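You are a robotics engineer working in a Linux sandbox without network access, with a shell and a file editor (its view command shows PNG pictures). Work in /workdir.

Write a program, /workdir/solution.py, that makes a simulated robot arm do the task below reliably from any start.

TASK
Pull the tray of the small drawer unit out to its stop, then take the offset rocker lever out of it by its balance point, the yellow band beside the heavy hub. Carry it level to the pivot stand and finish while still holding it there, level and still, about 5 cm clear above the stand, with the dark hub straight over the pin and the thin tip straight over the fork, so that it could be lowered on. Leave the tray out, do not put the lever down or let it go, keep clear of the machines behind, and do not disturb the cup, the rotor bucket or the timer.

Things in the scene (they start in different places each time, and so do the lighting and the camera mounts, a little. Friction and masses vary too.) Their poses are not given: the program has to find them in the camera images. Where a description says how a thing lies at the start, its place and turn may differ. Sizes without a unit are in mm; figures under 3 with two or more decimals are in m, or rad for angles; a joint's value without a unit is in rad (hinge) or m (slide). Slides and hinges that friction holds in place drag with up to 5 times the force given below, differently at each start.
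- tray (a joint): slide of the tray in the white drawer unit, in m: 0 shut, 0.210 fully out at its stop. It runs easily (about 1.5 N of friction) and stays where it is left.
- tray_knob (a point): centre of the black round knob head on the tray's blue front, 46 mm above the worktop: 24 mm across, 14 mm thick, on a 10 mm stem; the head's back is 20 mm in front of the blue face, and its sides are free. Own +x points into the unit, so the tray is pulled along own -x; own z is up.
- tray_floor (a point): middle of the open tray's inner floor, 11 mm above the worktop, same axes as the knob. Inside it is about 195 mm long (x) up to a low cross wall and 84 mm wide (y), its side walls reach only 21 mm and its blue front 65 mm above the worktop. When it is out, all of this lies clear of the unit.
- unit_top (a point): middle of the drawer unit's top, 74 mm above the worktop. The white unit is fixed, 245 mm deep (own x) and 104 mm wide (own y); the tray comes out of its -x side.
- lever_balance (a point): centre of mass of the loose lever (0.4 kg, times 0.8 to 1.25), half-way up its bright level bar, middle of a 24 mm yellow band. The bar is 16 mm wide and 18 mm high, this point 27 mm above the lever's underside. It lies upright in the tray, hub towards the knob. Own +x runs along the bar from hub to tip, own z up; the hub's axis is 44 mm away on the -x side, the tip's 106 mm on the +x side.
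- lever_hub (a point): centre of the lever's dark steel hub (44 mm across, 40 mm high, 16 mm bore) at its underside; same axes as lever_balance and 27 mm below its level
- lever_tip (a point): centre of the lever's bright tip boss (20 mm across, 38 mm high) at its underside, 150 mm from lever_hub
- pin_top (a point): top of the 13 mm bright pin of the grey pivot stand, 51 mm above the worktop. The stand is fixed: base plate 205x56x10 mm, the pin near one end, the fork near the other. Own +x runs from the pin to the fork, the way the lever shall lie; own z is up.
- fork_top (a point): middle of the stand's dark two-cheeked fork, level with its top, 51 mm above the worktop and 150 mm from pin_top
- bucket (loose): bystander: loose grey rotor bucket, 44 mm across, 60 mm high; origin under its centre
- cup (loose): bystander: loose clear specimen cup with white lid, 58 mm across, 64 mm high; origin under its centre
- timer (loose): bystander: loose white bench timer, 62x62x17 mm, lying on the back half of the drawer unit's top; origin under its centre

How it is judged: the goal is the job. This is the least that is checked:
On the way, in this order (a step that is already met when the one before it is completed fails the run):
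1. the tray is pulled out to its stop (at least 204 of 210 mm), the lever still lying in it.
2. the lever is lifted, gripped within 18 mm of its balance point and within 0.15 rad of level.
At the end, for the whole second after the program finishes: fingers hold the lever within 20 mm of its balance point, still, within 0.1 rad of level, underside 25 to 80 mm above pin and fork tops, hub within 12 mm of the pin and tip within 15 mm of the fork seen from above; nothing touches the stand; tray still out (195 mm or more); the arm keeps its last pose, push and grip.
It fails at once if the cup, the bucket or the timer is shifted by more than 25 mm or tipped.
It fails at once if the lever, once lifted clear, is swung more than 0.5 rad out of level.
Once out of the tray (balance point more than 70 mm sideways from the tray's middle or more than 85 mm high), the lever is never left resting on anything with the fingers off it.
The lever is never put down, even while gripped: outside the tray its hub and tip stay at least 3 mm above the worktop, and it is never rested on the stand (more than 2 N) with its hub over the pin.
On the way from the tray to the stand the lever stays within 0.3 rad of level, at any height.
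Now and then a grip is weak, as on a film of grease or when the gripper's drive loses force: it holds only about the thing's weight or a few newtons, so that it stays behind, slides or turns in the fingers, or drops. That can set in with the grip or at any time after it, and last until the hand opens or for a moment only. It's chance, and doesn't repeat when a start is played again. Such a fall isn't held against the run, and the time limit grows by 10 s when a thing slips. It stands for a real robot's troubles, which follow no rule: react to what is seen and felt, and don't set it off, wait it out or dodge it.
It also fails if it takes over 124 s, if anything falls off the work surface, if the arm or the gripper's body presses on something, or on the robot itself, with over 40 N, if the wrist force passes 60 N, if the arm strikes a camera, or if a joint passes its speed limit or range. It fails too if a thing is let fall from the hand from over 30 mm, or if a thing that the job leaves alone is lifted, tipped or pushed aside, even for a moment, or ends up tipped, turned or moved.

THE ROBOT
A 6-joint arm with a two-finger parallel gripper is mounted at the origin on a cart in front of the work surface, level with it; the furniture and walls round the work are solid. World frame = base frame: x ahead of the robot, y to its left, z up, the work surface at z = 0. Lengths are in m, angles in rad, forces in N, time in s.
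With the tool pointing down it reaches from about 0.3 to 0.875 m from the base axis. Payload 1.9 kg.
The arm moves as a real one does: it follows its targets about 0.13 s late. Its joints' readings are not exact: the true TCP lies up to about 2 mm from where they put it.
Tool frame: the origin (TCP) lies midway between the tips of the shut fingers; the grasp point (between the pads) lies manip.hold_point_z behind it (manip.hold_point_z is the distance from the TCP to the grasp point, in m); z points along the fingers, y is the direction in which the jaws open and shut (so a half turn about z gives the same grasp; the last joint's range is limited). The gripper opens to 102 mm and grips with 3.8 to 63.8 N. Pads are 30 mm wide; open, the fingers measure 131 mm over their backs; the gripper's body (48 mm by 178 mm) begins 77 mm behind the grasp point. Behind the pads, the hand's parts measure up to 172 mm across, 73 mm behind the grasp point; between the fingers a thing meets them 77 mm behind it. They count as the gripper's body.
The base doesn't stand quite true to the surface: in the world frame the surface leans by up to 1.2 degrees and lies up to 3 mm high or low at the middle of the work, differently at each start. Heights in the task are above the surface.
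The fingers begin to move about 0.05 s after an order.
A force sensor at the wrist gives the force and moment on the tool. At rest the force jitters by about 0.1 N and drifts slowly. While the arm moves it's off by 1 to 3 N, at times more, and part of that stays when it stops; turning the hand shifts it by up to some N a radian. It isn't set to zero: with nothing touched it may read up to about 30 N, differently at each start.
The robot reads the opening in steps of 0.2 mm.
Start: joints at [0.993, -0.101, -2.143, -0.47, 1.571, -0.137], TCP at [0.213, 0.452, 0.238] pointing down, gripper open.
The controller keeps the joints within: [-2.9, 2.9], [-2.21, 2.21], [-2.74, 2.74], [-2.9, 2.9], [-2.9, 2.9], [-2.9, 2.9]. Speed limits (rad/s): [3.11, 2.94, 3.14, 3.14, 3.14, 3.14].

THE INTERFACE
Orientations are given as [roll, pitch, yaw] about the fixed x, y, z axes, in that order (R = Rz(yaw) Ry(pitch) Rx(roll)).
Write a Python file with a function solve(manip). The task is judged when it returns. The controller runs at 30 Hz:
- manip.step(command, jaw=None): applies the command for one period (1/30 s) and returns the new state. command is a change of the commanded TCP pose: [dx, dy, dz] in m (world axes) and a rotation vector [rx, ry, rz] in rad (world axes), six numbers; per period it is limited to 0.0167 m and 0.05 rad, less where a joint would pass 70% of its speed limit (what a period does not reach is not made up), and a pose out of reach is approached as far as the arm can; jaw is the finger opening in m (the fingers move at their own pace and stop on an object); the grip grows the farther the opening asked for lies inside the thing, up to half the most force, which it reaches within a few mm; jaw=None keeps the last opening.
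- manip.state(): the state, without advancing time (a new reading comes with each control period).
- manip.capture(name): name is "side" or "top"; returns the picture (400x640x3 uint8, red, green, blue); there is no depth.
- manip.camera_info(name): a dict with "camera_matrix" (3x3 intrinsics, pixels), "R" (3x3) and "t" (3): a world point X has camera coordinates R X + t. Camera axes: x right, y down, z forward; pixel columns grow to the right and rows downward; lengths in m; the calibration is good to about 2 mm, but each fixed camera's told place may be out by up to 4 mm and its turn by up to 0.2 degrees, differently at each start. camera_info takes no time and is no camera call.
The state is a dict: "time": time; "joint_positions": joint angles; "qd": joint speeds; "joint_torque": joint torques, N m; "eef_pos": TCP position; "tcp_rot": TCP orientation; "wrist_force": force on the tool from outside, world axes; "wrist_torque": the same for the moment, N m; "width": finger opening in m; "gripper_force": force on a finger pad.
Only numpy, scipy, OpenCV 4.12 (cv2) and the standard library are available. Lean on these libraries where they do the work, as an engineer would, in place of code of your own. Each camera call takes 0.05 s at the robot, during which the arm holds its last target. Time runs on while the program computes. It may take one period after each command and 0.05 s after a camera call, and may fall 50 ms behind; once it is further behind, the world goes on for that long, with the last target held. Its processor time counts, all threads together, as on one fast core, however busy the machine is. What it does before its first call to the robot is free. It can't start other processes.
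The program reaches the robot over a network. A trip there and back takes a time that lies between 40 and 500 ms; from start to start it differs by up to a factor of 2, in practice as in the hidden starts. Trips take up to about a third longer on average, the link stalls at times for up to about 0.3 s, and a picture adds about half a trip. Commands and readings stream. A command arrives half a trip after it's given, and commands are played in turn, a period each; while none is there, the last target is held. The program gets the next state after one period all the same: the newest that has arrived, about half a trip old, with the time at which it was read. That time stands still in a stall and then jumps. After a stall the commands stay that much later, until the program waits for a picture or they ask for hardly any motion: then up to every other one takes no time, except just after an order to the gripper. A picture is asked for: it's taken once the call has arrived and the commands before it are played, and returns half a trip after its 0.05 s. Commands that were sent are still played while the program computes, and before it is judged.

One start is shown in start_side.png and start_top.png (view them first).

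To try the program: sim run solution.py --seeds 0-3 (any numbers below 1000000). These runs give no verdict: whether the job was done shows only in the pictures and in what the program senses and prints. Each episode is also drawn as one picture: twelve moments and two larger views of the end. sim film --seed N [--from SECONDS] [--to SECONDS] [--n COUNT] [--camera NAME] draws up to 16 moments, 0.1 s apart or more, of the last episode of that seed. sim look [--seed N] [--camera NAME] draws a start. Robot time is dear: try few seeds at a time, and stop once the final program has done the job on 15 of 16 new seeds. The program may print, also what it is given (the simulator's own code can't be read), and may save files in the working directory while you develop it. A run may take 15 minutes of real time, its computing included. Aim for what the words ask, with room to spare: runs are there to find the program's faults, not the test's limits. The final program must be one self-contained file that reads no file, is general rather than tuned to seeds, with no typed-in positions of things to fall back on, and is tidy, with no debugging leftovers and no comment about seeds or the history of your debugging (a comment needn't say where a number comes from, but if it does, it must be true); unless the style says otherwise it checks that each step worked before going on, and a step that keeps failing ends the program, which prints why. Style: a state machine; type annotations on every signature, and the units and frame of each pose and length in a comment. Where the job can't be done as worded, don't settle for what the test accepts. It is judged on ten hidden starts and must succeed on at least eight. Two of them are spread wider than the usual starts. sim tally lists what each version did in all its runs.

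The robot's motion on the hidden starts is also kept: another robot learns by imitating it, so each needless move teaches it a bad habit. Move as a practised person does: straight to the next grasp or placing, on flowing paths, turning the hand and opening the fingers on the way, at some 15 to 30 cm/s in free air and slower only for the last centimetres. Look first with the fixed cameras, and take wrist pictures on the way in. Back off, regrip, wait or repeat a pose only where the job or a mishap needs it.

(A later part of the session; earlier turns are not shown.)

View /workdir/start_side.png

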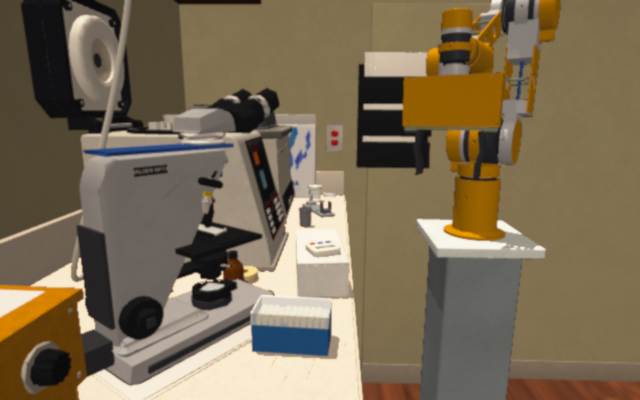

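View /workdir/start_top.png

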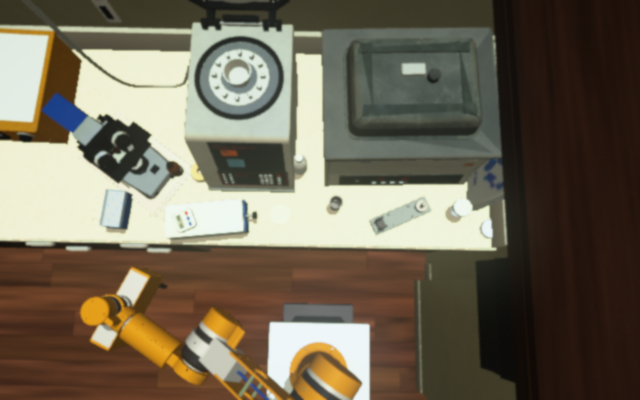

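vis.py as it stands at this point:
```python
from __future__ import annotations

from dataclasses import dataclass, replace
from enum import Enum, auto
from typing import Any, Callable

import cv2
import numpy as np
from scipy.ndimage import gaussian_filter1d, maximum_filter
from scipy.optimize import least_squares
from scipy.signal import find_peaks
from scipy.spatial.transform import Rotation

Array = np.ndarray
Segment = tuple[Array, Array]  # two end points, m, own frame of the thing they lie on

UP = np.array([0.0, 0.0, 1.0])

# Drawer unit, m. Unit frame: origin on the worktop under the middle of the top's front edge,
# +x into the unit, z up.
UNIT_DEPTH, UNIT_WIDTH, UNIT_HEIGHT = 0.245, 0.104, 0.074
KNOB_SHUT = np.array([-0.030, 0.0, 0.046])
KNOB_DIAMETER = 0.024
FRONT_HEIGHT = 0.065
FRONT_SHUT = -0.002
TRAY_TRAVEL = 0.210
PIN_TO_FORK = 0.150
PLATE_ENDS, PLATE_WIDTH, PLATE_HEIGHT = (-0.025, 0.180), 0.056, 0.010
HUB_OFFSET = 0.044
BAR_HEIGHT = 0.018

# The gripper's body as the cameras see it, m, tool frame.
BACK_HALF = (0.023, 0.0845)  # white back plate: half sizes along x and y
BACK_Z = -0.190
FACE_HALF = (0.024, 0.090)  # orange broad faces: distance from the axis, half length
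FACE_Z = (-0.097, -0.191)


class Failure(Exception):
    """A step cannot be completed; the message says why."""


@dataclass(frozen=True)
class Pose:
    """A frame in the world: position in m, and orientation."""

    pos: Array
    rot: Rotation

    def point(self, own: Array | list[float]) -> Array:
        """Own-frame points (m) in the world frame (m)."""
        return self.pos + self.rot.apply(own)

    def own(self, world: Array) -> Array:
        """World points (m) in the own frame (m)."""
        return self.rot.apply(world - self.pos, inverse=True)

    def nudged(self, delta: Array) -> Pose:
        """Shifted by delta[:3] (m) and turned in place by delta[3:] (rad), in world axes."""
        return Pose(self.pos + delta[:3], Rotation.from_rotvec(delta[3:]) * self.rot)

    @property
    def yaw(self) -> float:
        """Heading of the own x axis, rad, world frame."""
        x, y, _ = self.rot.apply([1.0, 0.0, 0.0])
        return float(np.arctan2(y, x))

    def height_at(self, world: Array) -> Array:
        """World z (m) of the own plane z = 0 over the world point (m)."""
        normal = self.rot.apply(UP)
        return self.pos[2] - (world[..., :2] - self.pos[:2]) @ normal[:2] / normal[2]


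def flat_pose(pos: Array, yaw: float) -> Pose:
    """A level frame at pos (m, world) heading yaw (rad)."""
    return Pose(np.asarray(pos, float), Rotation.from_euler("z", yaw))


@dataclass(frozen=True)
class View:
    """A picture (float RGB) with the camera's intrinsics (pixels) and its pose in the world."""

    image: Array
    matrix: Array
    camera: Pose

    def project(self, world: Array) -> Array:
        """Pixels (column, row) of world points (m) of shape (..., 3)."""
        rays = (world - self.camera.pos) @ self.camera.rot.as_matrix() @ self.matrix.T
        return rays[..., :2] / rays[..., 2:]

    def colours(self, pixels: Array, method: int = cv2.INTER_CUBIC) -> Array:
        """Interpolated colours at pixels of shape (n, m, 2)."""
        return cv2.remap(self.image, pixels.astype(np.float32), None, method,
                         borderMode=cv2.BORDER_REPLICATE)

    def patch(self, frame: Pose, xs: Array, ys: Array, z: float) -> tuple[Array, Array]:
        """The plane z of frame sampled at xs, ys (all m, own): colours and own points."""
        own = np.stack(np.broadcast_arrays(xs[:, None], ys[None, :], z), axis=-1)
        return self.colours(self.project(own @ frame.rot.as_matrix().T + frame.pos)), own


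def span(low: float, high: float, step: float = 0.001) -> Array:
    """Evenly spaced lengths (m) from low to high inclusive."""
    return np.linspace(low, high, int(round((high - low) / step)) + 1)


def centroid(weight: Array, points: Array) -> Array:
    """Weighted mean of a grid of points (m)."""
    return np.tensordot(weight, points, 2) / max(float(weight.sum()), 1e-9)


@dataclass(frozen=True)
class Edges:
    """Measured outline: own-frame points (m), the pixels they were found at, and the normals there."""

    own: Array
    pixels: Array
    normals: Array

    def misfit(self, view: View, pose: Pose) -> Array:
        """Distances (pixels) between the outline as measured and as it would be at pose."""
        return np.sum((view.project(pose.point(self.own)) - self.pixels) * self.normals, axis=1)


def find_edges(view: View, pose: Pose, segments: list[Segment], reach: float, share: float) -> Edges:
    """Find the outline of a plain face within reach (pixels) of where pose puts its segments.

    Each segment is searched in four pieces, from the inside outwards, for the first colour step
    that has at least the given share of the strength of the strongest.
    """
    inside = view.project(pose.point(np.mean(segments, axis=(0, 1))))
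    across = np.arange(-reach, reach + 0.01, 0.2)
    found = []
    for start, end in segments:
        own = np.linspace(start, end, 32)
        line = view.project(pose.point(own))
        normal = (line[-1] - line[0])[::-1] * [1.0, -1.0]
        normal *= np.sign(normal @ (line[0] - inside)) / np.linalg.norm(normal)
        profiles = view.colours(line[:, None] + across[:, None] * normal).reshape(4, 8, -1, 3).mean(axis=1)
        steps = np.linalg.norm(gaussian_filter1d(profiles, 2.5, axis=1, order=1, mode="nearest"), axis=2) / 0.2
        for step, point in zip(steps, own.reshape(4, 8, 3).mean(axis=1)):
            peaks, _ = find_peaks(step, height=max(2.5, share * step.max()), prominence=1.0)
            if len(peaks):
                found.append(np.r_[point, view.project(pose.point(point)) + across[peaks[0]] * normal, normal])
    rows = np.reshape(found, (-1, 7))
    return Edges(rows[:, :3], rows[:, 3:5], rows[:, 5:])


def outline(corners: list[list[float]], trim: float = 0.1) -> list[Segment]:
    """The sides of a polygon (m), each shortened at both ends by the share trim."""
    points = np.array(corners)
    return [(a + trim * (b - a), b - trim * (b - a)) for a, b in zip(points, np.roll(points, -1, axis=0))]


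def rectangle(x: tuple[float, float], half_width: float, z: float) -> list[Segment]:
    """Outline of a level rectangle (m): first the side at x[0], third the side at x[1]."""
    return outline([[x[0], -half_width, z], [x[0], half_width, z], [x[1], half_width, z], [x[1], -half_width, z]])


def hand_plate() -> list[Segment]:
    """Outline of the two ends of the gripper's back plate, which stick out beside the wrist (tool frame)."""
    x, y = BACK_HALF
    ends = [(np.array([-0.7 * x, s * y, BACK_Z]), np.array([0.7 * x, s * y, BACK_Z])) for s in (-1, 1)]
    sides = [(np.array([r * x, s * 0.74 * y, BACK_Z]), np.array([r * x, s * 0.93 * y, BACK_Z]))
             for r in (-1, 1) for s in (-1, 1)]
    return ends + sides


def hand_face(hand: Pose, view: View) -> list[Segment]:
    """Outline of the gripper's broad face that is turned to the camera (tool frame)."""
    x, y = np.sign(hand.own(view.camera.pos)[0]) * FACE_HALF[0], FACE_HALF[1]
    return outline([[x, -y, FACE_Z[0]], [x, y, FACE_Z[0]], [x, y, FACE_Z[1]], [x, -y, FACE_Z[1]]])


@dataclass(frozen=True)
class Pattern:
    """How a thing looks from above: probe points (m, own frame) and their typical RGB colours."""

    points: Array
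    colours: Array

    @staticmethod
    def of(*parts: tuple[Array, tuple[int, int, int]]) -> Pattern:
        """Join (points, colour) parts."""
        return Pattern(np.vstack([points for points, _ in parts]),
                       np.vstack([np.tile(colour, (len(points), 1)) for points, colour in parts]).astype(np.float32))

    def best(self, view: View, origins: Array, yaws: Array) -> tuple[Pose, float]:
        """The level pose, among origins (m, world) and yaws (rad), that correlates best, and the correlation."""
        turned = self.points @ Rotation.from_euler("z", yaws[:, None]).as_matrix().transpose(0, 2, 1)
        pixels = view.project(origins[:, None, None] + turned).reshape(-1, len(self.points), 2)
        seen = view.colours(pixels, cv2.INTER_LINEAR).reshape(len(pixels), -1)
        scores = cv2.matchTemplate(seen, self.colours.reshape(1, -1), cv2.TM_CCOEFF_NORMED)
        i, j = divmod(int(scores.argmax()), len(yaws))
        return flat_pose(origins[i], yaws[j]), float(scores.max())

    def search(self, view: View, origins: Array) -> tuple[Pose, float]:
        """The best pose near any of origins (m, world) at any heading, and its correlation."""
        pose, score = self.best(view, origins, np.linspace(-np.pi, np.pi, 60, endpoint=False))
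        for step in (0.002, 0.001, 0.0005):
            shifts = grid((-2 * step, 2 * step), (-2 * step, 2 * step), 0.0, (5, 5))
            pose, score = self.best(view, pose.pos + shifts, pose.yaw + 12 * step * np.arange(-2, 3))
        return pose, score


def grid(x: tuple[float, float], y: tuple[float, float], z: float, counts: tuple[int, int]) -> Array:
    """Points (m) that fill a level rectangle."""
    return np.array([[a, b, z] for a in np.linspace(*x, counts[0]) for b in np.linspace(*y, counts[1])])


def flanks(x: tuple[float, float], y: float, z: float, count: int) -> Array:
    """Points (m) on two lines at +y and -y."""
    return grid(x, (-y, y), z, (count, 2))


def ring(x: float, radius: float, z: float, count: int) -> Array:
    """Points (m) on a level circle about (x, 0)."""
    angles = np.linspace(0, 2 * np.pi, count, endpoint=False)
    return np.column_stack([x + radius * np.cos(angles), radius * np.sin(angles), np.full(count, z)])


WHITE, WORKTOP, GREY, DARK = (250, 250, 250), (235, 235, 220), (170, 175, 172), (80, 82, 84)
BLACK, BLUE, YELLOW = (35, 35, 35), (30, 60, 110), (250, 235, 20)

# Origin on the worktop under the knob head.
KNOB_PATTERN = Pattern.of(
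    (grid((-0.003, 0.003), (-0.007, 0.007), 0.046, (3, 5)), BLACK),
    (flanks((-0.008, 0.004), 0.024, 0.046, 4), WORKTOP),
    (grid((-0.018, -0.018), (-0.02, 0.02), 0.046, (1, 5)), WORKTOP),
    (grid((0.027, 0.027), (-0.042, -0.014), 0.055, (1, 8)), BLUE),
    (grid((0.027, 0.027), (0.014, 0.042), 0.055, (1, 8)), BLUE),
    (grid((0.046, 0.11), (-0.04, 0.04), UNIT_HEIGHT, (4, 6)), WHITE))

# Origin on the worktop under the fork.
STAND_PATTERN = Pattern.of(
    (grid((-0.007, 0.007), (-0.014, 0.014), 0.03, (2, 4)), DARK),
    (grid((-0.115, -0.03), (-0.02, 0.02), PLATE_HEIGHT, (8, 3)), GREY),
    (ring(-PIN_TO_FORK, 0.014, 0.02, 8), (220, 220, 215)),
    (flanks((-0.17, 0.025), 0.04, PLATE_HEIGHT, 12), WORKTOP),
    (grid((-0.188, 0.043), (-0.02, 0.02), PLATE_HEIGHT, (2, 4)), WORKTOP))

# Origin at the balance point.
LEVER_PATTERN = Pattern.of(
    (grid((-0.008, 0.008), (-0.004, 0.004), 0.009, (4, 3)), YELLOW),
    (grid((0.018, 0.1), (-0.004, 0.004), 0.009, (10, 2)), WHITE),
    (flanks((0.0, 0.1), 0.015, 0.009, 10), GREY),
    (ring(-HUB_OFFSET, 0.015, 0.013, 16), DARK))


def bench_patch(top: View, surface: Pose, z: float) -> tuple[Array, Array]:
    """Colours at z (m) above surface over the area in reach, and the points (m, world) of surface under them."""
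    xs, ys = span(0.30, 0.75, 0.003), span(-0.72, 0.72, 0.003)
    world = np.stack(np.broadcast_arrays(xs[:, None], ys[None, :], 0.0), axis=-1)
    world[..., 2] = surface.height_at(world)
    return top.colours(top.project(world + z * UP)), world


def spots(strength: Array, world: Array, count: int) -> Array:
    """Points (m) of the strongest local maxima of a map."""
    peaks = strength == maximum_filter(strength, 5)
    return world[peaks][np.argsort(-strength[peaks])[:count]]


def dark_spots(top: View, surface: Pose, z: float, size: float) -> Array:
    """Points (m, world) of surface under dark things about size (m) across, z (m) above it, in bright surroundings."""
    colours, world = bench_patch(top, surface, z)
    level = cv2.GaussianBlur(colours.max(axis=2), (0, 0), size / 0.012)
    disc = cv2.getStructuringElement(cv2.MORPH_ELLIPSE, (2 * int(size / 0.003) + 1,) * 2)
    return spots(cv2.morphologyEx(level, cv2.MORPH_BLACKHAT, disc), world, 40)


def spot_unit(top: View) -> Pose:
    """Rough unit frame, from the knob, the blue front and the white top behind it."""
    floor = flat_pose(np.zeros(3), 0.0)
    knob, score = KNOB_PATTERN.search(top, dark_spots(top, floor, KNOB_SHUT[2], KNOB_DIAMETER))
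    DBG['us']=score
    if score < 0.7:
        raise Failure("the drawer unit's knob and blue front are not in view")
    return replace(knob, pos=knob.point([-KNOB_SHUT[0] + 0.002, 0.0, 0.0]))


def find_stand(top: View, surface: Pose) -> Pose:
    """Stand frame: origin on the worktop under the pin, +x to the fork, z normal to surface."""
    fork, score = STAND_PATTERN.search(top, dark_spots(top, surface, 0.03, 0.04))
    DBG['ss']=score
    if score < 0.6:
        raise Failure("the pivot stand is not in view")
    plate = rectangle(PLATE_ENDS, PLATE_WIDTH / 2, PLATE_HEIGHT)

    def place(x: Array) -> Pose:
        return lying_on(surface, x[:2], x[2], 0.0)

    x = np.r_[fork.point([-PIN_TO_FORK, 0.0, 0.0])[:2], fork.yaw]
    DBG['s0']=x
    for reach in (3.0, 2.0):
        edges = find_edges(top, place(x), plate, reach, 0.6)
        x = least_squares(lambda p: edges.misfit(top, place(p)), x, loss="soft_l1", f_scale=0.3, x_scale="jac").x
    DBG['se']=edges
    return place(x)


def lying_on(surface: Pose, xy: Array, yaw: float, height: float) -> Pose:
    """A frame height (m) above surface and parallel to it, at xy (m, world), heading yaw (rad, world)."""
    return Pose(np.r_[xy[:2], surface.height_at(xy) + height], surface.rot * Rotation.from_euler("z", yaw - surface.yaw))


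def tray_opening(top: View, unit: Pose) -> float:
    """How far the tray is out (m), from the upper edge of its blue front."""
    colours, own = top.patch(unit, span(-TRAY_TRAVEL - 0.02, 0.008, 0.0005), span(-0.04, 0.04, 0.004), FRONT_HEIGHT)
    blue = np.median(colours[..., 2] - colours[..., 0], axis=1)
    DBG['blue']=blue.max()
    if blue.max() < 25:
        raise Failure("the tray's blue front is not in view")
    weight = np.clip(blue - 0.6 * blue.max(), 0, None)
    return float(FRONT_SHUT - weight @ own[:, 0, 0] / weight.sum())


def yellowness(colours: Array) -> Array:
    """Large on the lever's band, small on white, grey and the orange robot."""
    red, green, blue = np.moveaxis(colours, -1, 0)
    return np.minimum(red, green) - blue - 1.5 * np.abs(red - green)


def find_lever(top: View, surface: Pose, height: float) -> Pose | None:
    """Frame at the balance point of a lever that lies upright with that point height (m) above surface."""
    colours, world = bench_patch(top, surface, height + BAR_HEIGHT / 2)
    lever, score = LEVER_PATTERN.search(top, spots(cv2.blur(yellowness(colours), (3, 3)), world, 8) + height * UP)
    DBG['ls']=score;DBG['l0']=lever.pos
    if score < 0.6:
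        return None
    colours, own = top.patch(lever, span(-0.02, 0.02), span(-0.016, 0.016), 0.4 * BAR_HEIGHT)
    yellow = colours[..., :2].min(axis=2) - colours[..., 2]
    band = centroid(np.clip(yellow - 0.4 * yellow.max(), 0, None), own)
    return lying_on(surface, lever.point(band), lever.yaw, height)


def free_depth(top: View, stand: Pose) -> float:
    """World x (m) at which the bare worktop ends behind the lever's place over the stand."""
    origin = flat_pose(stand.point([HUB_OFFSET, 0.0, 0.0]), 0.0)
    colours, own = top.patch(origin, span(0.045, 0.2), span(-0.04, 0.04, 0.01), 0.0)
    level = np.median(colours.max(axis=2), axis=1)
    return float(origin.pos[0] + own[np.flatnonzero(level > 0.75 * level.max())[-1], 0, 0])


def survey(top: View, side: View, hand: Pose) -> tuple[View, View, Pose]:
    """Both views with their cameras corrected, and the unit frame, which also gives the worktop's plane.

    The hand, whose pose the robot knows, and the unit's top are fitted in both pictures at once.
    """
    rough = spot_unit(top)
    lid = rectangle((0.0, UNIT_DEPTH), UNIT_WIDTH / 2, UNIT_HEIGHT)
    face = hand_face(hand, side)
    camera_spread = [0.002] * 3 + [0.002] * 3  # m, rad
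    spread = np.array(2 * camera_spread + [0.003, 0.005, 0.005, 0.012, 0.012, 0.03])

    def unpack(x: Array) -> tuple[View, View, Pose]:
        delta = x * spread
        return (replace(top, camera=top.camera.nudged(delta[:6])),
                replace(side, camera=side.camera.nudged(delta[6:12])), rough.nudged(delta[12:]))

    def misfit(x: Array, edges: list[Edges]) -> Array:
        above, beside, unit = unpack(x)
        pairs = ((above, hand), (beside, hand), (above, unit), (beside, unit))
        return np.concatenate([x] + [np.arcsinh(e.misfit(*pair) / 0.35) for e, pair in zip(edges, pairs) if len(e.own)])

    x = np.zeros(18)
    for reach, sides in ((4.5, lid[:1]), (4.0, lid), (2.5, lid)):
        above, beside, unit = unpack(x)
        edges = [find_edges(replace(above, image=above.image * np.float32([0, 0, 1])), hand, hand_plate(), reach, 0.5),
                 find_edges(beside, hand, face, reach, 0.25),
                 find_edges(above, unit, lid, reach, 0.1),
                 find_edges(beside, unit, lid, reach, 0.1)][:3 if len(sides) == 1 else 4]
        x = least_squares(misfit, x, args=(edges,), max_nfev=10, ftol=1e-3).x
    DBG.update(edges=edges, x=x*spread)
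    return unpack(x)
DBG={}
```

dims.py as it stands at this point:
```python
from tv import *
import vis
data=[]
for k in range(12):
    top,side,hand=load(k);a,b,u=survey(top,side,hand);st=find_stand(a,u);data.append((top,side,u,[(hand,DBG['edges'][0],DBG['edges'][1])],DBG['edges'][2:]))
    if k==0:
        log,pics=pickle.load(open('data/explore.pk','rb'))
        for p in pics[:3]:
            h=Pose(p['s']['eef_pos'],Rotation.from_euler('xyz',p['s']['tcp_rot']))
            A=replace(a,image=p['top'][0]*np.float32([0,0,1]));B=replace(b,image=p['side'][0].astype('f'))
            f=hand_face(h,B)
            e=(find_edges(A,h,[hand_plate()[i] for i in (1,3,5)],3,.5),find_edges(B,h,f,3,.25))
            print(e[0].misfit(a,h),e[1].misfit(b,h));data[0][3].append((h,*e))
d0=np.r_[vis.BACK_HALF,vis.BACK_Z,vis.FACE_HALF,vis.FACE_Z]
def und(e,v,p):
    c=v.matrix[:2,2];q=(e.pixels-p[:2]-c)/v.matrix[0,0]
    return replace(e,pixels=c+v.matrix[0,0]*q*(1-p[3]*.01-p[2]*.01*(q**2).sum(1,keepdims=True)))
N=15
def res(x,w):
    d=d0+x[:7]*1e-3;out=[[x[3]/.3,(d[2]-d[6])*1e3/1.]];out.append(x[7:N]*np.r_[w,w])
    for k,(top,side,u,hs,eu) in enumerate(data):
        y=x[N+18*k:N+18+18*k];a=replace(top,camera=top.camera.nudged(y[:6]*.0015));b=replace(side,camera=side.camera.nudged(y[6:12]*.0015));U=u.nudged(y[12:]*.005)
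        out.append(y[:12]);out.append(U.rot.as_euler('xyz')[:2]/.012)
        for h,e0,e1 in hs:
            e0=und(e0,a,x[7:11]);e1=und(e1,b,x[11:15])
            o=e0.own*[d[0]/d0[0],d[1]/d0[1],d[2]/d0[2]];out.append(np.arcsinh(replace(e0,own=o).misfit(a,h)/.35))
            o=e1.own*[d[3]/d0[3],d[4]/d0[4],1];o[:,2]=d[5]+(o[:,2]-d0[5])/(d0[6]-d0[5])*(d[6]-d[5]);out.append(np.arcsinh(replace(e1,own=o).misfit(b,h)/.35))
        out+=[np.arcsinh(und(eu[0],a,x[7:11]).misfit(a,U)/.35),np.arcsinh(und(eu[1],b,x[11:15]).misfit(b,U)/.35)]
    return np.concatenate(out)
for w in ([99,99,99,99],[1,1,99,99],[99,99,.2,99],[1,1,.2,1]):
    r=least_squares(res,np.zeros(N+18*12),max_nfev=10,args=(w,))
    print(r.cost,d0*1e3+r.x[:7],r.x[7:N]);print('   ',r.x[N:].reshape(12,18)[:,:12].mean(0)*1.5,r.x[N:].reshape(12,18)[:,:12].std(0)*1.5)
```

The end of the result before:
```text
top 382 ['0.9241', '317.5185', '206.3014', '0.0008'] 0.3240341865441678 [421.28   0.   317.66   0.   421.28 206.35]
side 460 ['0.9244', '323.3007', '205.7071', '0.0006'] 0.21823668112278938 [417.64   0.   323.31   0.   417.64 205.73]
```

```bash
cd /workdir; python3 - <<'E'
s=open('vis.py').read()
a=s.index("def hand_face"); b=s.index("@dataclass(frozen=True)\nclass Pattern")
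s=s[:a]+'''def hand_face(hand: Pose, view: View) -> list[Segment]:
    """Outline of the gripper's broad face that is turned to the camera (tool frame).

    A side that borders on a visible end face of the same colour is left out.
    """
    camera = hand.own(view.camera.pos)
    x, y = np.sign(camera[0]) * FACE_HALF[0], FACE_HALF[1]
    sides = outline([[x, -y, FACE_Z[0]], [x, y, FACE_Z[0]], [x, y, FACE_Z[1]], [x, -y, FACE_Z[1]]])
    return [sides[0], sides[2]] + [sides[1]] * int(camera[1] < y) + [sides[3]] * int(camera[1] > -y)


'''+s[b:]
s=s.replace('''reach: float, share: float) -> Edges:''','''reach: float, share: float,
               darker: bool = False) -> Edges:''')
s=s.replace('''    that has at least the given share of the strength of the strongest.
''','''    that has at least the given share of the strength of the strongest. With darker, only steps
    down in brightness count.
''')
s=s.replace('''        steps = np.linalg.norm(gaussian_filter1d(profiles, 2.5, axis=1, order=1, mode="nearest"), axis=2) / 0.2
''','''        slopes = gaussian_filter1d(profiles, 2.5, axis=1, order=1, mode="nearest") / 0.2
        steps = np.linalg.norm(np.minimum(slopes, 0) if darker else slopes, axis=2)
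''')
s=s.replace("inside = view.project(pose.point(np.mean(segments, axis=(0, 1))))","inside = view.project(pose.point(centre))")
s=s.replace("def find_edges(view: View, pose: Pose, segments: list[Segment], reach","def find_edges(view: View, pose: Pose, segments: list[Segment], centre: Array, reach")
a=s.index("def survey"); b=s.index("DBG={}")
s=s[:a]+'''def survey(top: View, side: View, hand: Pose) -> tuple[View, View, Pose]:
    """Both views with their cameras corrected, and the unit frame, which also gives the worktop's plane.

    The hand (tool frame), whose pose the robot knows, and the unit's top are fitted in both pictures at once.
    """
    rough = spot_unit(top)
    front, left, back, right = rectangle((0.0, UNIT_DEPTH), UNIT_WIDTH / 2, UNIT_HEIGHT)
    lid = np.array([UNIT_DEPTH / 2, 0.0, UNIT_HEIGHT])
    body = np.array([0.0, 0.0, np.mean(FACE_Z)])
    # Spreads (m, rad) of the shift and turn of the top camera, the side camera and the unit.
    spread = np.array([0.0015] * 12 + [0.004, 0.004, 0.005, 0.01, 0.01, 0.03])

    def unpack(x: Array) -> tuple[View, View, Pose]:
        delta = x * spread
        return (replace(top, camera=top.camera.nudged(delta[:6])),
                replace(side, camera=side.camera.nudged(delta[6:12])), rough.nudged(delta[12:]))

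    def misfit(x: Array, edges: list[Edges]) -> Array:
        above, beside, unit = unpack(x)
        pairs = ((above, hand), (beside, hand), (above, unit), (beside, unit), (beside, unit))
        level = unit.height_at(np.array([unit.pos[0], 0.0])) / 0.0025  # near z = 0 ahead of the robot
        return np.concatenate([x, [level]] + [np.arcsinh(e.misfit(*pair) / 0.45) for e, pair in zip(edges, pairs)])

    x = np.zeros(len(spread))
    for reach in (4.5, 4.0, 2.5):
        above, beside, unit = unpack(x)
        blue = replace(above, image=above.image * np.float32([0, 0, 1]))
        edges = [find_edges(blue, hand, hand_back(), body + [0, 0, BACK_Z - body[2]], reach, 0.5, darker=True),
                 find_edges(beside, hand, hand_face(hand, side), body, reach, 0.25),
                 find_edges(above, unit, [front, left, back, right], lid, reach, 0.1)]
        if x.any():  # the side view needs a first fit to start from
            edges += [find_edges(beside, unit, [front, left, right], lid, reach, 0.1),
                      find_edges(beside, unit, [back], lid, reach + 1.5, 0.5, darker=True)]
        x = least_squares(misfit, x, args=(edges,), max_nfev=10, ftol=1e-3).x
    DBG.update(edges=edges, x=x*spread)
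    return unpack(x)
'''+s[b:]
s=s.replace("def hand_plate","def hand_back").replace("find_edges(top, place(x), plate, reach","find_edges(top, place(x), plate, np.mean(plate, axis=(0, 1)), reach")
open('vis.py','w').write(s)
t=open('dims.py').read()
t=t.replace("hand_plate()[i] for i in (1,3,5)],3","hand_back()[i] for i in (1,3,5)],np.array([0,0,-.19]),3").replace("find_edges(B,h,f,3","find_edges(B,h,f,np.array([0,0,-.14]),3")
t=t.replace("np.arcsinh(und(eu[1],b,x[11:15]).misfit(b,U)/.35)]","np.arcsinh(eu[1].misfit(b,U)/.35),np.arcsinh(eu[2].misfit(b,U)/.35),[U.height_at(np.array([.47,0]))/.0025]]")
t=t.replace("([99,99,99,99],[1,1,99,99],[99,99,.2,99],[1,1,.2,1])","([99,99,99,99],)")
open('dims.py','w').write(t)
E
export OMP_NUM_THREADS=1; python3 dims.py; python3 tv.py | head -24
```

```text
[ 0.   0.  -0.2  0.   1.   1.   0.6  0.4  0.2  0.2  0.2  0.2] [-0.8 -1.  -1.  -1.   0.4  0.6  0.8  0.8 -0.2 -0.4  0.2  0.4]
[0.6 0.6 0.6 0.6 1.  1.  1.  1.  0.4 0.4 0.4 0.4] [-0.6 -0.8 -0.8 -0.6  1.2  1.   0.8  0.6  0.6  0.4  0.2  0. ]
[0.4 0.2 0.4 0.4 1.  1.  1.  1.  0.4 0.4 0.4 0.4] [-0.8 -1.  -1.  -1.   0.8  0.8  0.8  0.8  0.2  0.4  0.2  0. ]
280.98807413722267 [  22.98   84.47 -190.03   23.93   88.83  -96.7  -190.9 ] [-0. -0.  0.  0.  0.  0.  0.  0.]
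    [-0.25 -0.16 -0.55 -0.84  0.36 -0.03 -0.25  0.12  0.33 -0.2  -0.34 -0.26] [1.09 0.71 0.58 0.72 0.91 0.96 0.93 0.54 1.73 1.73 1.02 0.79]
0 0.07 [465.09 272.37   2.96] [ 0.18 -0.16 86.64] knob [-36.52   0.24] op 4.3 blue 111 us 0.98 [-1.74 -0.45 -0.78  0.3  -0.33  2.4 ]
      stand 0.04 [ 517.47 -266.24    1.18] 1.807 0.99 [  1.59   0.21 -20.76] rms 0.19 16 free 0.605
1 0.08 [476.78 341.92  -1.05] [ 0.18  0.31 92.68] knob [-31.38   2.47] op 3.1 blue 92 us 1.00 [ 1.   -1.74 -0.84  0.26 -0.35 -0.24]
      stand 0.03 [ 450.14 -327.23    2.8 ] 1.027 0.96 [ 4.95  0.02 58.45] rms 0.15 16 free 0.608
2 0.07 [460.89 275.93   1.69] [ 0.06 -0.21 87.03] knob [-34.02   0.4 ] op 4.3 blue 41 us 0.93 [-1.54 -0.28 -1.27 -1.05  0.02  3.38]
      stand 0.03 [ 537.27 -371.48   -0.78] 1.860 0.97 [  1.42   1.74 -11.14] rms 0.19 16 free 0.611
3 0.07 [474.03 271.95  -2.12] [-0.22  0.16 89.07] knob [-34.02   0.97] op 3.8 blue 120 us 0.99 [ 0.04  0.91 -0.19  0.97 -0.94 -1.9 ]
      stand 0.03 [ 520.27 -350.56   -0.14] 1.601 0.99 [  1.63   0.56 -24.47] rms 0.19 16 free 0.610
4 0.07 [469.94 272.49   0.54] [ 0.48  0.43 88.14] knob [-28.94  -1.9 ] op 0.0 blue 100 us 0.99 [ 0.67 -0.61  0.35 -0.87  0.43  1.91]
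      stand 0.03 [ 501.58 -275.8     4.25] 1.553 0.97 [ 1.52 -0.15 41.47] rms 0.20 16 free 0.602
5 0.07 [470.53 326.06   3.76] [ 0.16 -0.59 87.98] knob [-31.48  -0.48] op 1.6 blue 111 us 0.99 [-0.45  0.04  0.25  0.74  0.09 -0.05]
      stand 0.03 [ 435.41 -371.56   -3.39] 1.489 0.99 [ 4.28  2.68 43.56] rms 0.40 16 free 0.607
6 0.07 [470.54 279.9    1.51] [ 0.3   0.14 88.82] knob [-29.01   0.56] op -0.1 blue 66 us 0.99 [ 0.06  0.06 -0.1   1.55 -0.44  0.33]
      stand 0.03 [ 445.86 -320.02    3.1 ] 1.549 0.97 [ 0.94  0.03 34.24] rms 0.28 16 free 0.612
7 0.06 [468.65 336.34   4.61] [ 0.15 -0.65 88.13] knob [-31.     0.03] op 1.3 blue 102 us 0.99 [ 0.56 -0.01 -0.46  0.73  0.13 -0.42]
      stand 0.03 [ 533.28 -332.71   -3.13] 1.903 0.99 [  0.22   0.27 -23.65] rms 0.18 16 free 0.611
8 0.06 [469.5  344.64  -2.3 ] [ 0.16  0.1  91.26] knob [-30.02  -1.04] op 2.2 blue 76 us 0.98 [ 0.07  0.06 -0.66  0.7  -0.06 -2.28]
      stand 0.03 [ 492.11 -312.31   -1.18] 1.520 0.99 [ 2.29  2.85 26.31] rms 0.46 16 free 0.607
9 0.07 [468.75 337.36  -5.11] [ 0.33  0.7  88.74] knob [-29.5    0.05] op 1.0 blue 97 us 0.99 [-2.92 -1.3  -0.04 -1.56 -0.23  3.17]
      stand 0.03 [ 473.1  -298.07    2.55] 1.453 0.99 [  1.87   2.06 -23.37] rms 0.15 16 free 0.608
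10 0.06 [468.19 280.02   1.14] [ 0.38 -0.23 87.64] knob [-33.04   0.96] op 3.0 blue 82 us 0.99 [-0.26 -0.62 -0.23  0.26 -0.09  0.55]
      stand 0.03 [ 473.25 -310.43   -1.38] 1.173 0.98 [ 4.26  1.47 11.92] rms 0.14 16 free 0.607
11 0.07 [468.45 341.98   0.16] [ 0.35 -0.07 87.88] knob [-34.5   -0.09] op 4.1 blue 85 us 0.99 [-0.3  -0.82 -0.22  0.98  0.34 -1.18]
      stand 0.04 [ 487.3  -327.51   -0.94] 1.736 0.99 [  0.84   1.37 -30.04] rms 0.44 16 free 0.609
```

```bash
cd /workdir; python3 - <<'E'
import re
s=open('vis.py').read()
a=s.index("class Failure")
body=s[a:].replace("DBG={}\n","")
body='\n'.join(l for l in body.split('\n') if 'DBG' not in l)
body=body.replace("for reach in (3.0, 2.0):","for reach in (4.0, 3.0, 2.0):")
body=body.replace("(flanks((-0.17, 0.025), 0.04, PLATE_HEIGHT, 12), WORKTOP)","(flanks((-0.17, 0.025), 0.035, PLATE_HEIGHT, 12), WORKTOP)")
body=body.replace("body + [0, 0, BACK_Z - body[2]]","BACK_Z * UP").replace("body = np.array([0.0, 0.0, np.mean(FACE_Z)])\n    ","").replace("hand_face(hand, side), body,","hand_face(hand, side), np.mean(FACE_Z) * UP,")
head='''"""Pull the tray out, take the rocker lever by its balance point and hold it over the pivot stand.

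Units are m, rad, N and s. "World" is the robot's base frame; other frames are named where they are used.
"""
from __future__ import annotations

from collections import Counter
from dataclasses import dataclass, replace
from enum import Enum, auto
from typing import Any, Callable, Iterator

import cv2
import numpy as np
from scipy.interpolate import BSpline
from scipy.ndimage import gaussian_filter1d, maximum_filter
from scipy.optimize import least_squares
from scipy.signal import find_peaks
from scipy.spatial.transform import Rotation

Array = np.ndarray
Segment = tuple[Array, Array]  # two end points, m, own frame of the thing they lie on

UP = np.array([0.0, 0.0, 1.0])
PERIOD = 1 / 30  # s

# Drawer unit, m. Unit frame: origin on the worktop under the middle of the top's front edge, +x into the unit.
UNIT_DEPTH, UNIT_WIDTH, UNIT_HEIGHT = 0.245, 0.104, 0.074
KNOB_SHUT = np.array([-0.030, 0.0, 0.046])  # centre of the knob head with the tray shut
KNOB_DIAMETER = 0.024
FRONT_SHUT, FRONT_HEIGHT = -0.002, 0.065  # x of the blue front's upper edge with the tray shut, and its z
TRAY_TRAVEL, TRAY_FLOOR, TRAY_WIDTH = 0.210, 0.011, 0.084

# Lever, m. Lever frame: origin at the balance point, +x from hub to tip, z up.
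HUB_OFFSET, TIP_OFFSET = 0.044, 0.106
BAR_WIDTH, BAR_HEIGHT = 0.016, 0.018
BALANCE_HEIGHT = 0.027  # above the underside

# Pivot stand, m. Stand frame: origin on the worktop under the pin, +x to the fork, z up.
PIN_TO_FORK, PIN_HEIGHT = 0.150, 0.051
PLATE_ENDS, PLATE_WIDTH, PLATE_HEIGHT = (-0.025, 0.180), 0.056, 0.010
HOVER = 0.050  # from the top of the pin to the lever's underside at the end

# The gripper's body as the cameras see it, m, tool frame.
BACK_HALF, BACK_Z = (0.023, 0.0845), -0.190  # white back plate: half sizes along x and y, and its z
FACE_HALF, FACE_Z = (0.024, 0.089), (-0.0967, -0.191)  # orange broad faces: |x|, half length, and z range

# How the job is done.
FREE_SPEED, CARRY_SPEED, PULL_SPEED = 0.28, 0.22, 0.15  # m/s
TURN_SPEED = 1.3  # rad/s
KNOB_LEAN = 0.3  # rad; the hand leans away from the unit, which leaves the tray in view from above
KNOB_OPEN, KNOB_GRIP = 0.038, 0.0232  # jaw, m; a light grip, which slides before the wrist is overloaded
LEVER_OPEN, LEVER_GRIP = 0.036, 0.008  # jaw, m
STOP_PRESS = 0.004  # m commanded beyond the tray's stop, which the arm's give takes up
LAST_JOINT_LIMIT = 2.7  # rad, with a margin
BUMP_FORCE = 25.0  # N
MOST_TRIES = 5


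'''
tail='''

# ---------------------------------------------------------------------------------------------- motion
# A "hand" is [x, y, z, roll, pitch, yaw]: the grasp point (m, world) and the tool's orientation (rad, world).


def as_hand(pose: Pose, yaw_near: float) -> Array:
    """The hand for a grasp frame, with its roll near pi and its yaw within half a turn of yaw_near (rad)."""
    roll, pitch, yaw = pose.rot.as_euler("xyz")
    return np.r_[pose.pos, roll % (2 * np.pi), pitch, yaw_near + (yaw - yaw_near + np.pi) % (2 * np.pi) - np.pi]


def as_pose(hand: Array) -> Pose:
    """The grasp frame of a hand."""
    return Pose(hand[:3].copy(), Rotation.from_euler("xyz", hand[3:]))


def grasp(thing: Pose, lean: float, half_turn: bool) -> Pose:
    """Grasp frame at a thing's origin, from above, jaws along its y, the wrist leaning lean (rad) to its +x."""
    turn = Rotation.from_euler("y", lean) * Rotation.from_euler("xz", [np.pi, np.pi * half_turn])
    return Pose(thing.pos, thing.rot * turn)


def ease(share: Array) -> Array:
    """Smooth rise from 0 to 1 as share goes from 0 to 1."""
    share = np.clip(share, 0.0, 1.0)
    return share * share * (3 - 2 * share)


def plan(start: Array, via: list[Array], goal: Array, speed: float,
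         turning: tuple[float, float] = (0.0, 1.0)) -> Array:
    """One hand per period on a flowing path that rounds the corners via (m, world) at up to speed (m/s).

    The hand turns between the two shares of the path's length given by turning.
    """
    corners = np.array([start[:3], *via, goal[:3]])
    degree = min(2, len(corners) - 1)
    knots = np.r_[np.zeros(degree), np.linspace(0, 1, len(corners) - degree + 1), np.ones(degree)]
    curve = BSpline(knots, corners, degree)(np.linspace(0, 1, 300))
    along = np.r_[0.0, np.cumsum(np.linalg.norm(np.diff(curve, axis=0), axis=1) + 1e-9)]
    turn_time = 1.5 * np.linalg.norm(goal[3:] - start[3:]) / TURN_SPEED / (turning[1] - turning[0])
    cruise = max(along[-1] / speed, turn_time, 0.05)
    speed_up, slow_down = np.minimum([0.45, 0.75], 0.25 + cruise)  # s
    duration = cruise + (speed_up + slow_down) / 2
    times = np.arange(0.5 * PERIOD, duration, PERIOD)
    share = np.cumsum(ease(times / speed_up) * ease((duration - times) / slow_down))
    share /= share[-1]
    places = np.column_stack([np.interp(share * along[-1], along, axis) for axis in curve.T])
    turned = ease((share - turning[0]) / (turning[1] - turning[0]))
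    return np.hstack([places, start[3:] + turned[:, None] * (goal[3:] - start[3:])])


class Arm:
    """The robot, with the hand last commanded and the newest readings."""

    def __init__(self, manip: Any) -> None:
        self.manip = manip
        self.state = manip.state()
        self.hand = as_hand(self.measured(), self.state["tcp_rot"][2])
        self.velocity = np.zeros(6)  # change of the hand in the last period
        self.force_zero = np.array(self.state["wrist_force"])  # N, world
        self.yaw_zero = self.hand[5] + self.state["joint_positions"][5] - self.bearing(self.hand)  # rad

    def tool(self) -> Pose:
        """The measured tool frame."""
        return Pose(np.array(self.state["eef_pos"]), Rotation.from_euler("xyz", self.state["tcp_rot"]))

    def measured(self) -> Pose:
        """The measured grasp frame."""
        tool = self.tool()
        return replace(tool, pos=tool.point(-self.manip.hold_point_z * UP))

    @property
    def force(self) -> Array:
        """Outside force on the tool, N, world."""
        return self.state["wrist_force"] - self.force_zero

    @property
    def grip(self) -> float:
        """Force on a pad, N."""
        return float(self.state["gripper_force"])

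    @property
    def width(self) -> float:
        """Opening of the fingers, m."""
        return float(self.state["width"])

    @staticmethod
    def bearing(hand: Array) -> float:
        """Direction (rad, world) from the base to the wrist."""
        x, y, _ = as_pose(hand).point(-0.3 * UP)
        return float(np.arctan2(y, x))

    def centred(self, pose: Pose) -> tuple[Array, float]:
        """The hand for a grasp frame that has the last joint nearest its middle, and that joint's angle (rad)."""
        middle = self.yaw_zero + self.bearing(as_hand(pose, 0.0))
        hand = as_hand(pose, middle)
        return hand, float(middle - hand[5])

    def send(self, hand: Array, jaw: float | None = None) -> None:
        """Command a hand and a jaw opening (m) for one period."""
        old, new = as_pose(self.hand), as_pose(hand)
        tip = self.manip.hold_point_z * UP
        self.state = self.manip.step(np.r_[new.point(tip) - old.point(tip), (new.rot * old.rot.inv()).as_rotvec()], jaw)
        self.velocity, self.hand = hand - self.hand, hand.copy()

    def follow(self, path: Array, jaw: float | None = None, unless: Callable[[], bool] | None = None) -> bool:
        """Play a path. Brake and return False as soon as unless() holds."""
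        for hand in path:
            self.send(hand, jaw)
            if unless is not None and unless():
                self.brake()
                return False
        return True

    def brake(self) -> None:
        """Come to a halt within a few periods."""
        for step in np.outer([0.75, 0.5, 0.25, 0.0], self.velocity):
            self.send(self.hand + step)

    def wait(self, done: Callable[[], bool], limit: float) -> bool:
        """Hold still until done() holds, for at most limit (s)."""
        for _ in range(round(limit / PERIOD)):
            if done():
                return True
            self.send(self.hand)
        return done()

    def move_jaw(self, start: float, end: float, duration: float) -> None:
        """Take the jaw from start to end (m) in duration (s)."""
        for jaw in np.linspace(start, end, round(duration / PERIOD) + 1)[1:]:
            self.send(self.hand, jaw)

    def bumped(self) -> bool:
        """Whether the hand has run into something."""
        return bool(np.linalg.norm(self.force) > BUMP_FORCE)

    def look(self, name: str) -> View:
        """A picture from the named camera, placed as it is told."""
        image, info = self.manip.capture(name), self.manip.camera_info(name)
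        self.state = self.manip.state()
        turn = np.transpose(info["R"])
        return View(image.astype(np.float32), np.array(info["camera_matrix"]),
                    Pose(-turn @ info["t"], Rotation.from_matrix(turn)))


# ------------------------------------------------------------------------------------------------- job


class Step(Enum):
    """States of the job."""

    SURVEY = auto()
    GRIP_KNOB = auto()
    PULL = auto()
    CHECK_TRAY = auto()
    GRIP_LEVER = auto()
    CARRY = auto()
    CHECK_HOLD = auto()
    DONE = auto()


class Job:
    """The state machine. Each state's method does its step, checks it and returns the next state."""

    top: View  # corrected cameras
    side: View
    unit: Pose  # unit frame; its plane z = 0 is the worktop
    stand: Pose  # stand frame
    lever: Pose  # lever frame, as last seen lying
    goal: Pose  # lever frame at the end
    lean: float  # rad, of the hand on the lever, towards the tip
    half_turn: bool  # which of the two equal grasps is used
    opening: float  # m the tray is out

    def __init__(self, manip: Any) -> None:
        self.arm = Arm(manip)

    def run(self) -> None:
        """Go through the states until the job is done or a step keeps failing."""
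        step, visits = Step.SURVEY, Counter()
        while step is not Step.DONE:
            visits[step] += 1
            if visits[step] > MOST_TRIES:
                raise Failure(f"{step.name} did not work in {MOST_TRIES} tries")
            step = getattr(self, step.name.lower())()

    def look_down(self) -> View:
        """A new picture from the corrected top camera."""
        return replace(self.top, image=self.arm.look("top").image)

    def survey(self) -> Step:
        """Find the unit and the stand, and settle how the lever will be held."""
        top, side = self.arm.look("top"), self.arm.look("side")
        self.top, self.side, self.unit = survey(top, side, self.arm.tool())
        self.opening = max(0.0, tray_opening(self.top, self.unit))
        self.stand = find_stand(self.top, self.unit)
        self.plan_hold()
        return Step.GRIP_KNOB

    def plan_hold(self) -> None:
        """Choose the lever's last pose and the hand's lean on it so that the hand stays clear of the machines."""
        goal = replace(self.stand, pos=self.stand.point([HUB_OFFSET, 0.0, PIN_HEIGHT + HOVER + BALANCE_HEIGHT]))
        limit = free_depth(self.top, self.stand)
        body = np.vstack([grid((-FACE_HALF[0], FACE_HALF[0]), (-FACE_HALF[1], FACE_HALF[1]), z, (2, 2)) for z in FACE_Z])

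        def overhang(lean: float) -> float:
            """How far (m) the gripper's body would reach beyond the bare worktop."""
            return max(0.0, grasp(goal, lean, False).point(body)[:, 0].max() - limit)

        self.lean = min(np.linspace(-0.1, 0.3, 9), key=lambda lean: overhang(lean) + 0.008 * abs(lean))
        # What leaning cannot gain comes from rolling the lever a little and holding it a little nearer.
        share = min(1.0, overhang(self.lean) / 0.015)
        self.goal = goal.nudged(share * np.array([-0.003, 0.0, 0.0, 0.0, -0.04, 0.0]))
        self.half_turn = self.choose_turn([self.unit, self.goal])

    def choose_turn(self, things: list[Pose]) -> bool:
        """The grasp that takes least turning among those that keep the last joint in range at all things."""
        def cost(half_turn: bool) -> float:
            hands, joints = zip(*(self.arm.centred(grasp(thing, self.lean, half_turn)) for thing in things))
            turning = np.abs(np.diff([self.arm.hand[5]] + [hand[5] for hand in hands])).sum()
            return float(turning + 1000 * max(0.0, np.abs(joints).max() - LAST_JOINT_LIMIT))

        return min((False, True), key=cost)

    def hand_on(self, thing: Pose, lean: float) -> Array:
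        """The hand that grasps a thing at its origin."""
        return self.arm.centred(grasp(thing, lean, self.half_turn))[0]

    def grip_knob(self) -> Step:
        """Come down on the knob and pinch its head from the sides."""
        arm = self.arm
        knob = replace(self.unit, pos=self.unit.point(KNOB_SHUT - [self.opening, 0.0, 0.0]))
        hand = self.hand_on(knob, -KNOB_LEAN)
        above = as_pose(hand).point(-0.1 * UP)
        arm.follow(plan(arm.hand, [above + 0.02 * UP, as_pose(hand).point(-0.04 * UP)], hand, FREE_SPEED, (0.0, 0.85)), KNOB_OPEN)
        arm.move_jaw(KNOB_OPEN, KNOB_GRIP, 0.4)
        if not arm.wait(lambda: arm.grip > 5.0 and arm.width < KNOB_DIAMETER + 0.001, 1.5):
            raise Failure("knob")
        return Step.PULL

    def pull(self) -> Step:
        """Draw the tray against its stop, letting the slide guide the hand sideways and in height."""
        arm = self.arm
        start, out = arm.hand, self.unit.rot.apply([-1.0, 0.0, 0.0])
        end = np.r_[start[:3] + (TRAY_TRAVEL - self.opening + STOP_PRESS) * out, start[3:]]
        give = np.zeros(3)  # m, world
        for hand in plan(start, [], end, PULL_SPEED):
            off = arm.measured().pos - start[:3]
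            off = np.clip(off - (off @ out) * out, -0.008, 0.008)
            give += np.clip(0.3 * (off - give), -0.0005, 0.0005)
            arm.send(hand + np.r_[give, 0.0, 0.0, 0.0])
        return Step.CHECK_TRAY

    def check_tray(self) -> Step:
        """See that the tray is at its stop, and where the lever lies in it."""
        self.arm.wait(lambda: False, 0.15)
        view = self.look_down()
        self.opening = tray_opening(view, self.unit)
        lever = find_lever(view, self.unit, TRAY_FLOOR + BALANCE_HEIGHT)
        if lever is None or self.opening < 0.206:
            raise Failure("tray")
        self.lever = lever
        return Step.GRIP_LEVER

    def grip_lever(self) -> Step:
        """Hop over the tray's front and take the lever by its yellow band."""
        arm = self.arm
        arm.move_jaw(KNOB_GRIP, LEVER_OPEN, 0.1)
        arm.wait(lambda: False, 0.1)
        hand = self.hand_on(self.lever, self.lean)
        level = self.unit.height_at(hand) + 0.115
        via = [np.r_[arm.hand[:2], level], np.r_[hand[:2], level]]
        arm.follow(plan(arm.hand, [arm.hand[:3] + 0.025 * UP] + via + [hand[:3] + 0.03 * UP], hand, FREE_SPEED, (0.15, 0.8)))
        arm.move_jaw(LEVER_OPEN, LEVER_GRIP, 0.3)
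        if not arm.wait(lambda: arm.grip > 20.0 and abs(arm.width - BAR_WIDTH) < 0.002, 1.5):
            raise Failure("lever")
        return Step.CARRY

    def carry(self) -> Step:
        """Lift the lever straight out and carry it level to its place over the stand."""
        arm = self.arm
        hand = self.hand_on(self.goal, self.lean)
        level = hand[2] + 0.012
        onward = 0.05 * (hand[:2] - arm.hand[:2]) / np.linalg.norm(hand[:2] - arm.hand[:2])
        via = [np.r_[arm.hand[:2], level - 0.08], np.r_[arm.hand[:2], level], np.r_[arm.hand[:2] + 2 * onward, level]]
        if not arm.follow(plan(arm.hand, via, hand, CARRY_SPEED, (0.25, 0.95)), unless=lambda: arm.width < 0.012):
            arm.look("top"), arm.look("side")
            raise Failure("lost")
        return Step.CHECK_HOLD

    def check_hold(self) -> Step:
        """x"""
        self.arm.wait(lambda: False, 0.15)
        self.arm.look("top"), self.arm.look("side")
        self.arm.wait(lambda: False, 0.3)
        return Step.DONE


def solve(manip: Any) -> None:
    """Do the job, or say why it was given up."""
    try:
        Job(manip).run()
    except Failure as failure:
        print(f"Stopped: {failure}")
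'''
open('solution.py','w').write(head+body.rstrip()+'\n'+tail)
E
cat > wrap.txt <<'E'


import pickle as _pk, glob as _gl
class _Rec:
    def __init__(s,m): s.m=m; s.hold_point_z=m.hold_point_z; s.log=[]; s.pics=[]; s.tag=''; s.job=None; s.marks=[]; s.fn='runs/%03d.pk'%len(_gl.glob('runs/*.pk')); s.hook=None
    def state(s): return s.m.state()
    def camera_info(s,n): return s.m.camera_info(n)
    def capture(s,n):
        im=s.m.capture(n); s.pics.append((n,s.tag,im,s.m.camera_info(n),s.m.state(),s.job.arm.hand.copy())); return im
    def step(s,c,jaw=None):
        if s.hook: c,jaw=s.hook(s,c,jaw)
        st=s.m.step(c,jaw); s.log.append(dict(st,tag=s.tag,cmd=s.job.arm.hand.copy(),jaw=jaw)); return st
    def save(s):
        d={k:((v.pos,v.rot.as_matrix()) if isinstance(v,Pose) else (v.camera.pos,v.camera.rot.as_matrix()) if isinstance(v,View) else v) for k,v in vars(s.job).items() if isinstance(v,(Pose,View,float,bool,np.ndarray))}
        _pk.dump((s.log,s.pics,d),open(s.fn,'wb'))
_HOOK=None
def solve(manip):
    np.set_printoptions(precision=1,suppress=True,linewidth=200)
    r=_Rec(manip); job=r.job=Job(r); r.hook=_HOOK; print(r.fn)
    def wrap(name,f):
        def g():
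            r.tag=name; n0=len(r.log); out=f(); a=job.arm
            F=max([np.linalg.norm(l['wrist_force']-a.force_zero) for l in r.log[n0:]]+[0])
            x=''
            if name=='survey': x='open %.1f lean %.2f turn %d stand %s yaw %.2f goalshift %s'%(job.opening*1e3,job.lean,job.half_turn,job.stand.pos*1e3,job.stand.yaw,job.stand.own(job.goal.pos)*1e3)
            if name in('grip_knob','pull'): x='in unit %s'%(job.unit.own(a.measured().pos)*1e3)
            if name=='check_tray': x='open %.1f hand %s'%(job.opening*1e3,job.unit.own(a.measured().pos)*1e3)
            if name in('check_tray','find_lever') and hasattr(job,'lever'): x+=' lever %s %.2f'%(job.unit.own(job.lever.pos)*1e3,job.lever.yaw-job.unit.yaw)
            if name=='check_hold': x='in stand %s q6 %.2f'%(job.stand.own(a.measured().pos)*1e3,a.state['joint_positions'][5])
            print('%5.1f %-10s peak %2.0f F %s w %.1f g %.0f %s'%(a.state['time'],name,F,a.force,a.width*1e3,a.grip,x))
            return out
        return g
    for st in Step:
        n=st.name.lower()
        if hasattr(job,n): setattr(job,n,wrap(n,getattr(job,n)))
    try: job.run()
    except Failure as e: print('Stopped:',e)
    finally: r.save()
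E
mkdir -p runs; cat > go.sh <<'E'
cat solution.py wrap.txt $2 > dev.py
for s in $1; do sim run dev.py --seeds $s | grep -v -e '^1 run' -e '  printed' | sed 's/(forces smoothed.*limit)//'; done
E
sh go.sh "0 2 7"
```

```text
seed 0: ran (15.36 s, 0.14 s of it while the program computed)
  peaks : {'wrist_N': 54.1, 'joint_speed': 0.36}
    runs/000.pk
      1.5 survey     peak  0 F [-0.1 -0.1  0. ] w 101.9 g 0 open 4.2 lean 0.00 turn 0 stand [ 517.  -266.3    0.8] yaw 1.81 goalshift [ 44.  -0. 128.]
      4.9 grip_knob  peak 20 F [-15.2  -4.9  12.6] w 24.4 g 6 in unit [-33.9  -0.4  47.2]
      7.0 pull       peak 34 F [ 15.8   7.7 -29.6] w 23.6 g 19 in unit [-179.7    0.5   46.5]
      8.1 check_tray peak 36 F [ 25.5  21.1 -35.5] w 23.6 g 20 open 208.8 hand [-239.6    0.7   46.2] lever [-131.5    6.2   38. ] -0.01
     10.7 grip_lever peak 49 F [-1.8 -0.5  2.9] w 15.9 g 32 
    Stopped: lost
seed 0 drawn, picture: /workdir/pics/film_15_0.png
seed 2: ran (18.13 s, 0.13 s of it while the program computed)
  peaks : {'wrist_N': 40.86, 'joint_speed': 0.41}
    runs/001.pk
      1.5 survey     peak  0 F [ 0.  0. -0.] w 101.9 g 0 open 4.2 lean 0.25 turn 0 stand [ 537.1 -371.3   -0.8] yaw 1.86 goalshift [ 44.   0. 128.]
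      4.9 grip_knob  peak 31 F [-22.8  -3.9  20.2] w 24.8 g 11 in unit [-33.2   0.4  47. ]
      6.9 pull       peak 34 F [ 15.6   6.2 -27.3] w 23.6 g 19 in unit [-189.9    1.7   45.8]
      8.1 check_tray peak 34 F [ 21.6  11.7 -32.8] w 23.6 g 19 open 208.9 hand [-241.8    1.9   45.3] lever [-134.8    0.6   38. ] -0.08
     10.8 grip_lever peak 41 F [0.3 1.9 1.7] w 15.9 g 32 
     13.9 carry      peak  8 F [-0.   1.7 -4.3] w 15.9 g 32 
     16.3 check_hold peak  5 F [ 0.   1.1 -4.8] w 15.9 g 32 in stand [ 44.1  -0.1 128.1] q6 -2.49
seed 2 drawn, picture: /workdir/pics/film_16_2.png
seed 7: stopped at 13.37 s: the arm or the gripper's body pressed on something with over 40 N (gripper body/arm wrist3 on water_bath_c17) (13.37 s, 0.12 s of it while the program computed)
  peaks : {'wrist_N': 42.83, 'joint_speed': 0.36}
    runs/002.pk
      1.2 survey     peak  0 F [-0.   0.1 -0.1] w 101.9 g 0 open 1.4 lean 0.00 turn 0 stand [ 533.1 -332.7   -3.5] yaw 1.90 goalshift [ 44.    0.1 128. ]
      4.4 grip_knob  peak 32 F [-24.5  -5.3  19.6] w 24.8 g 12 in unit [-30.1   0.8  47. ]
      6.5 pull       peak 43 F [ 1.4  7.2 -9.2] w 23.6 g 19 in unit [-209.     2.5   46.5]
      7.3 check_tray peak 12 F [ 14.3  20.8 -23.2] w 23.6 g 19 open 208.7 hand [-239.9    2.8   46.5] lever [-137.1    5.7   38. ] 0.01
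      9.7 grip_lever peak 34 F [-2.2 -0.1  2.9] w 15.9 g 32 
     13.0 carry      peak  7 F [-1.7  1.7 -3.2] w 15.9 g 32 
seed 7 drawn, picture: /workdir/pics/film_17_7.png
```

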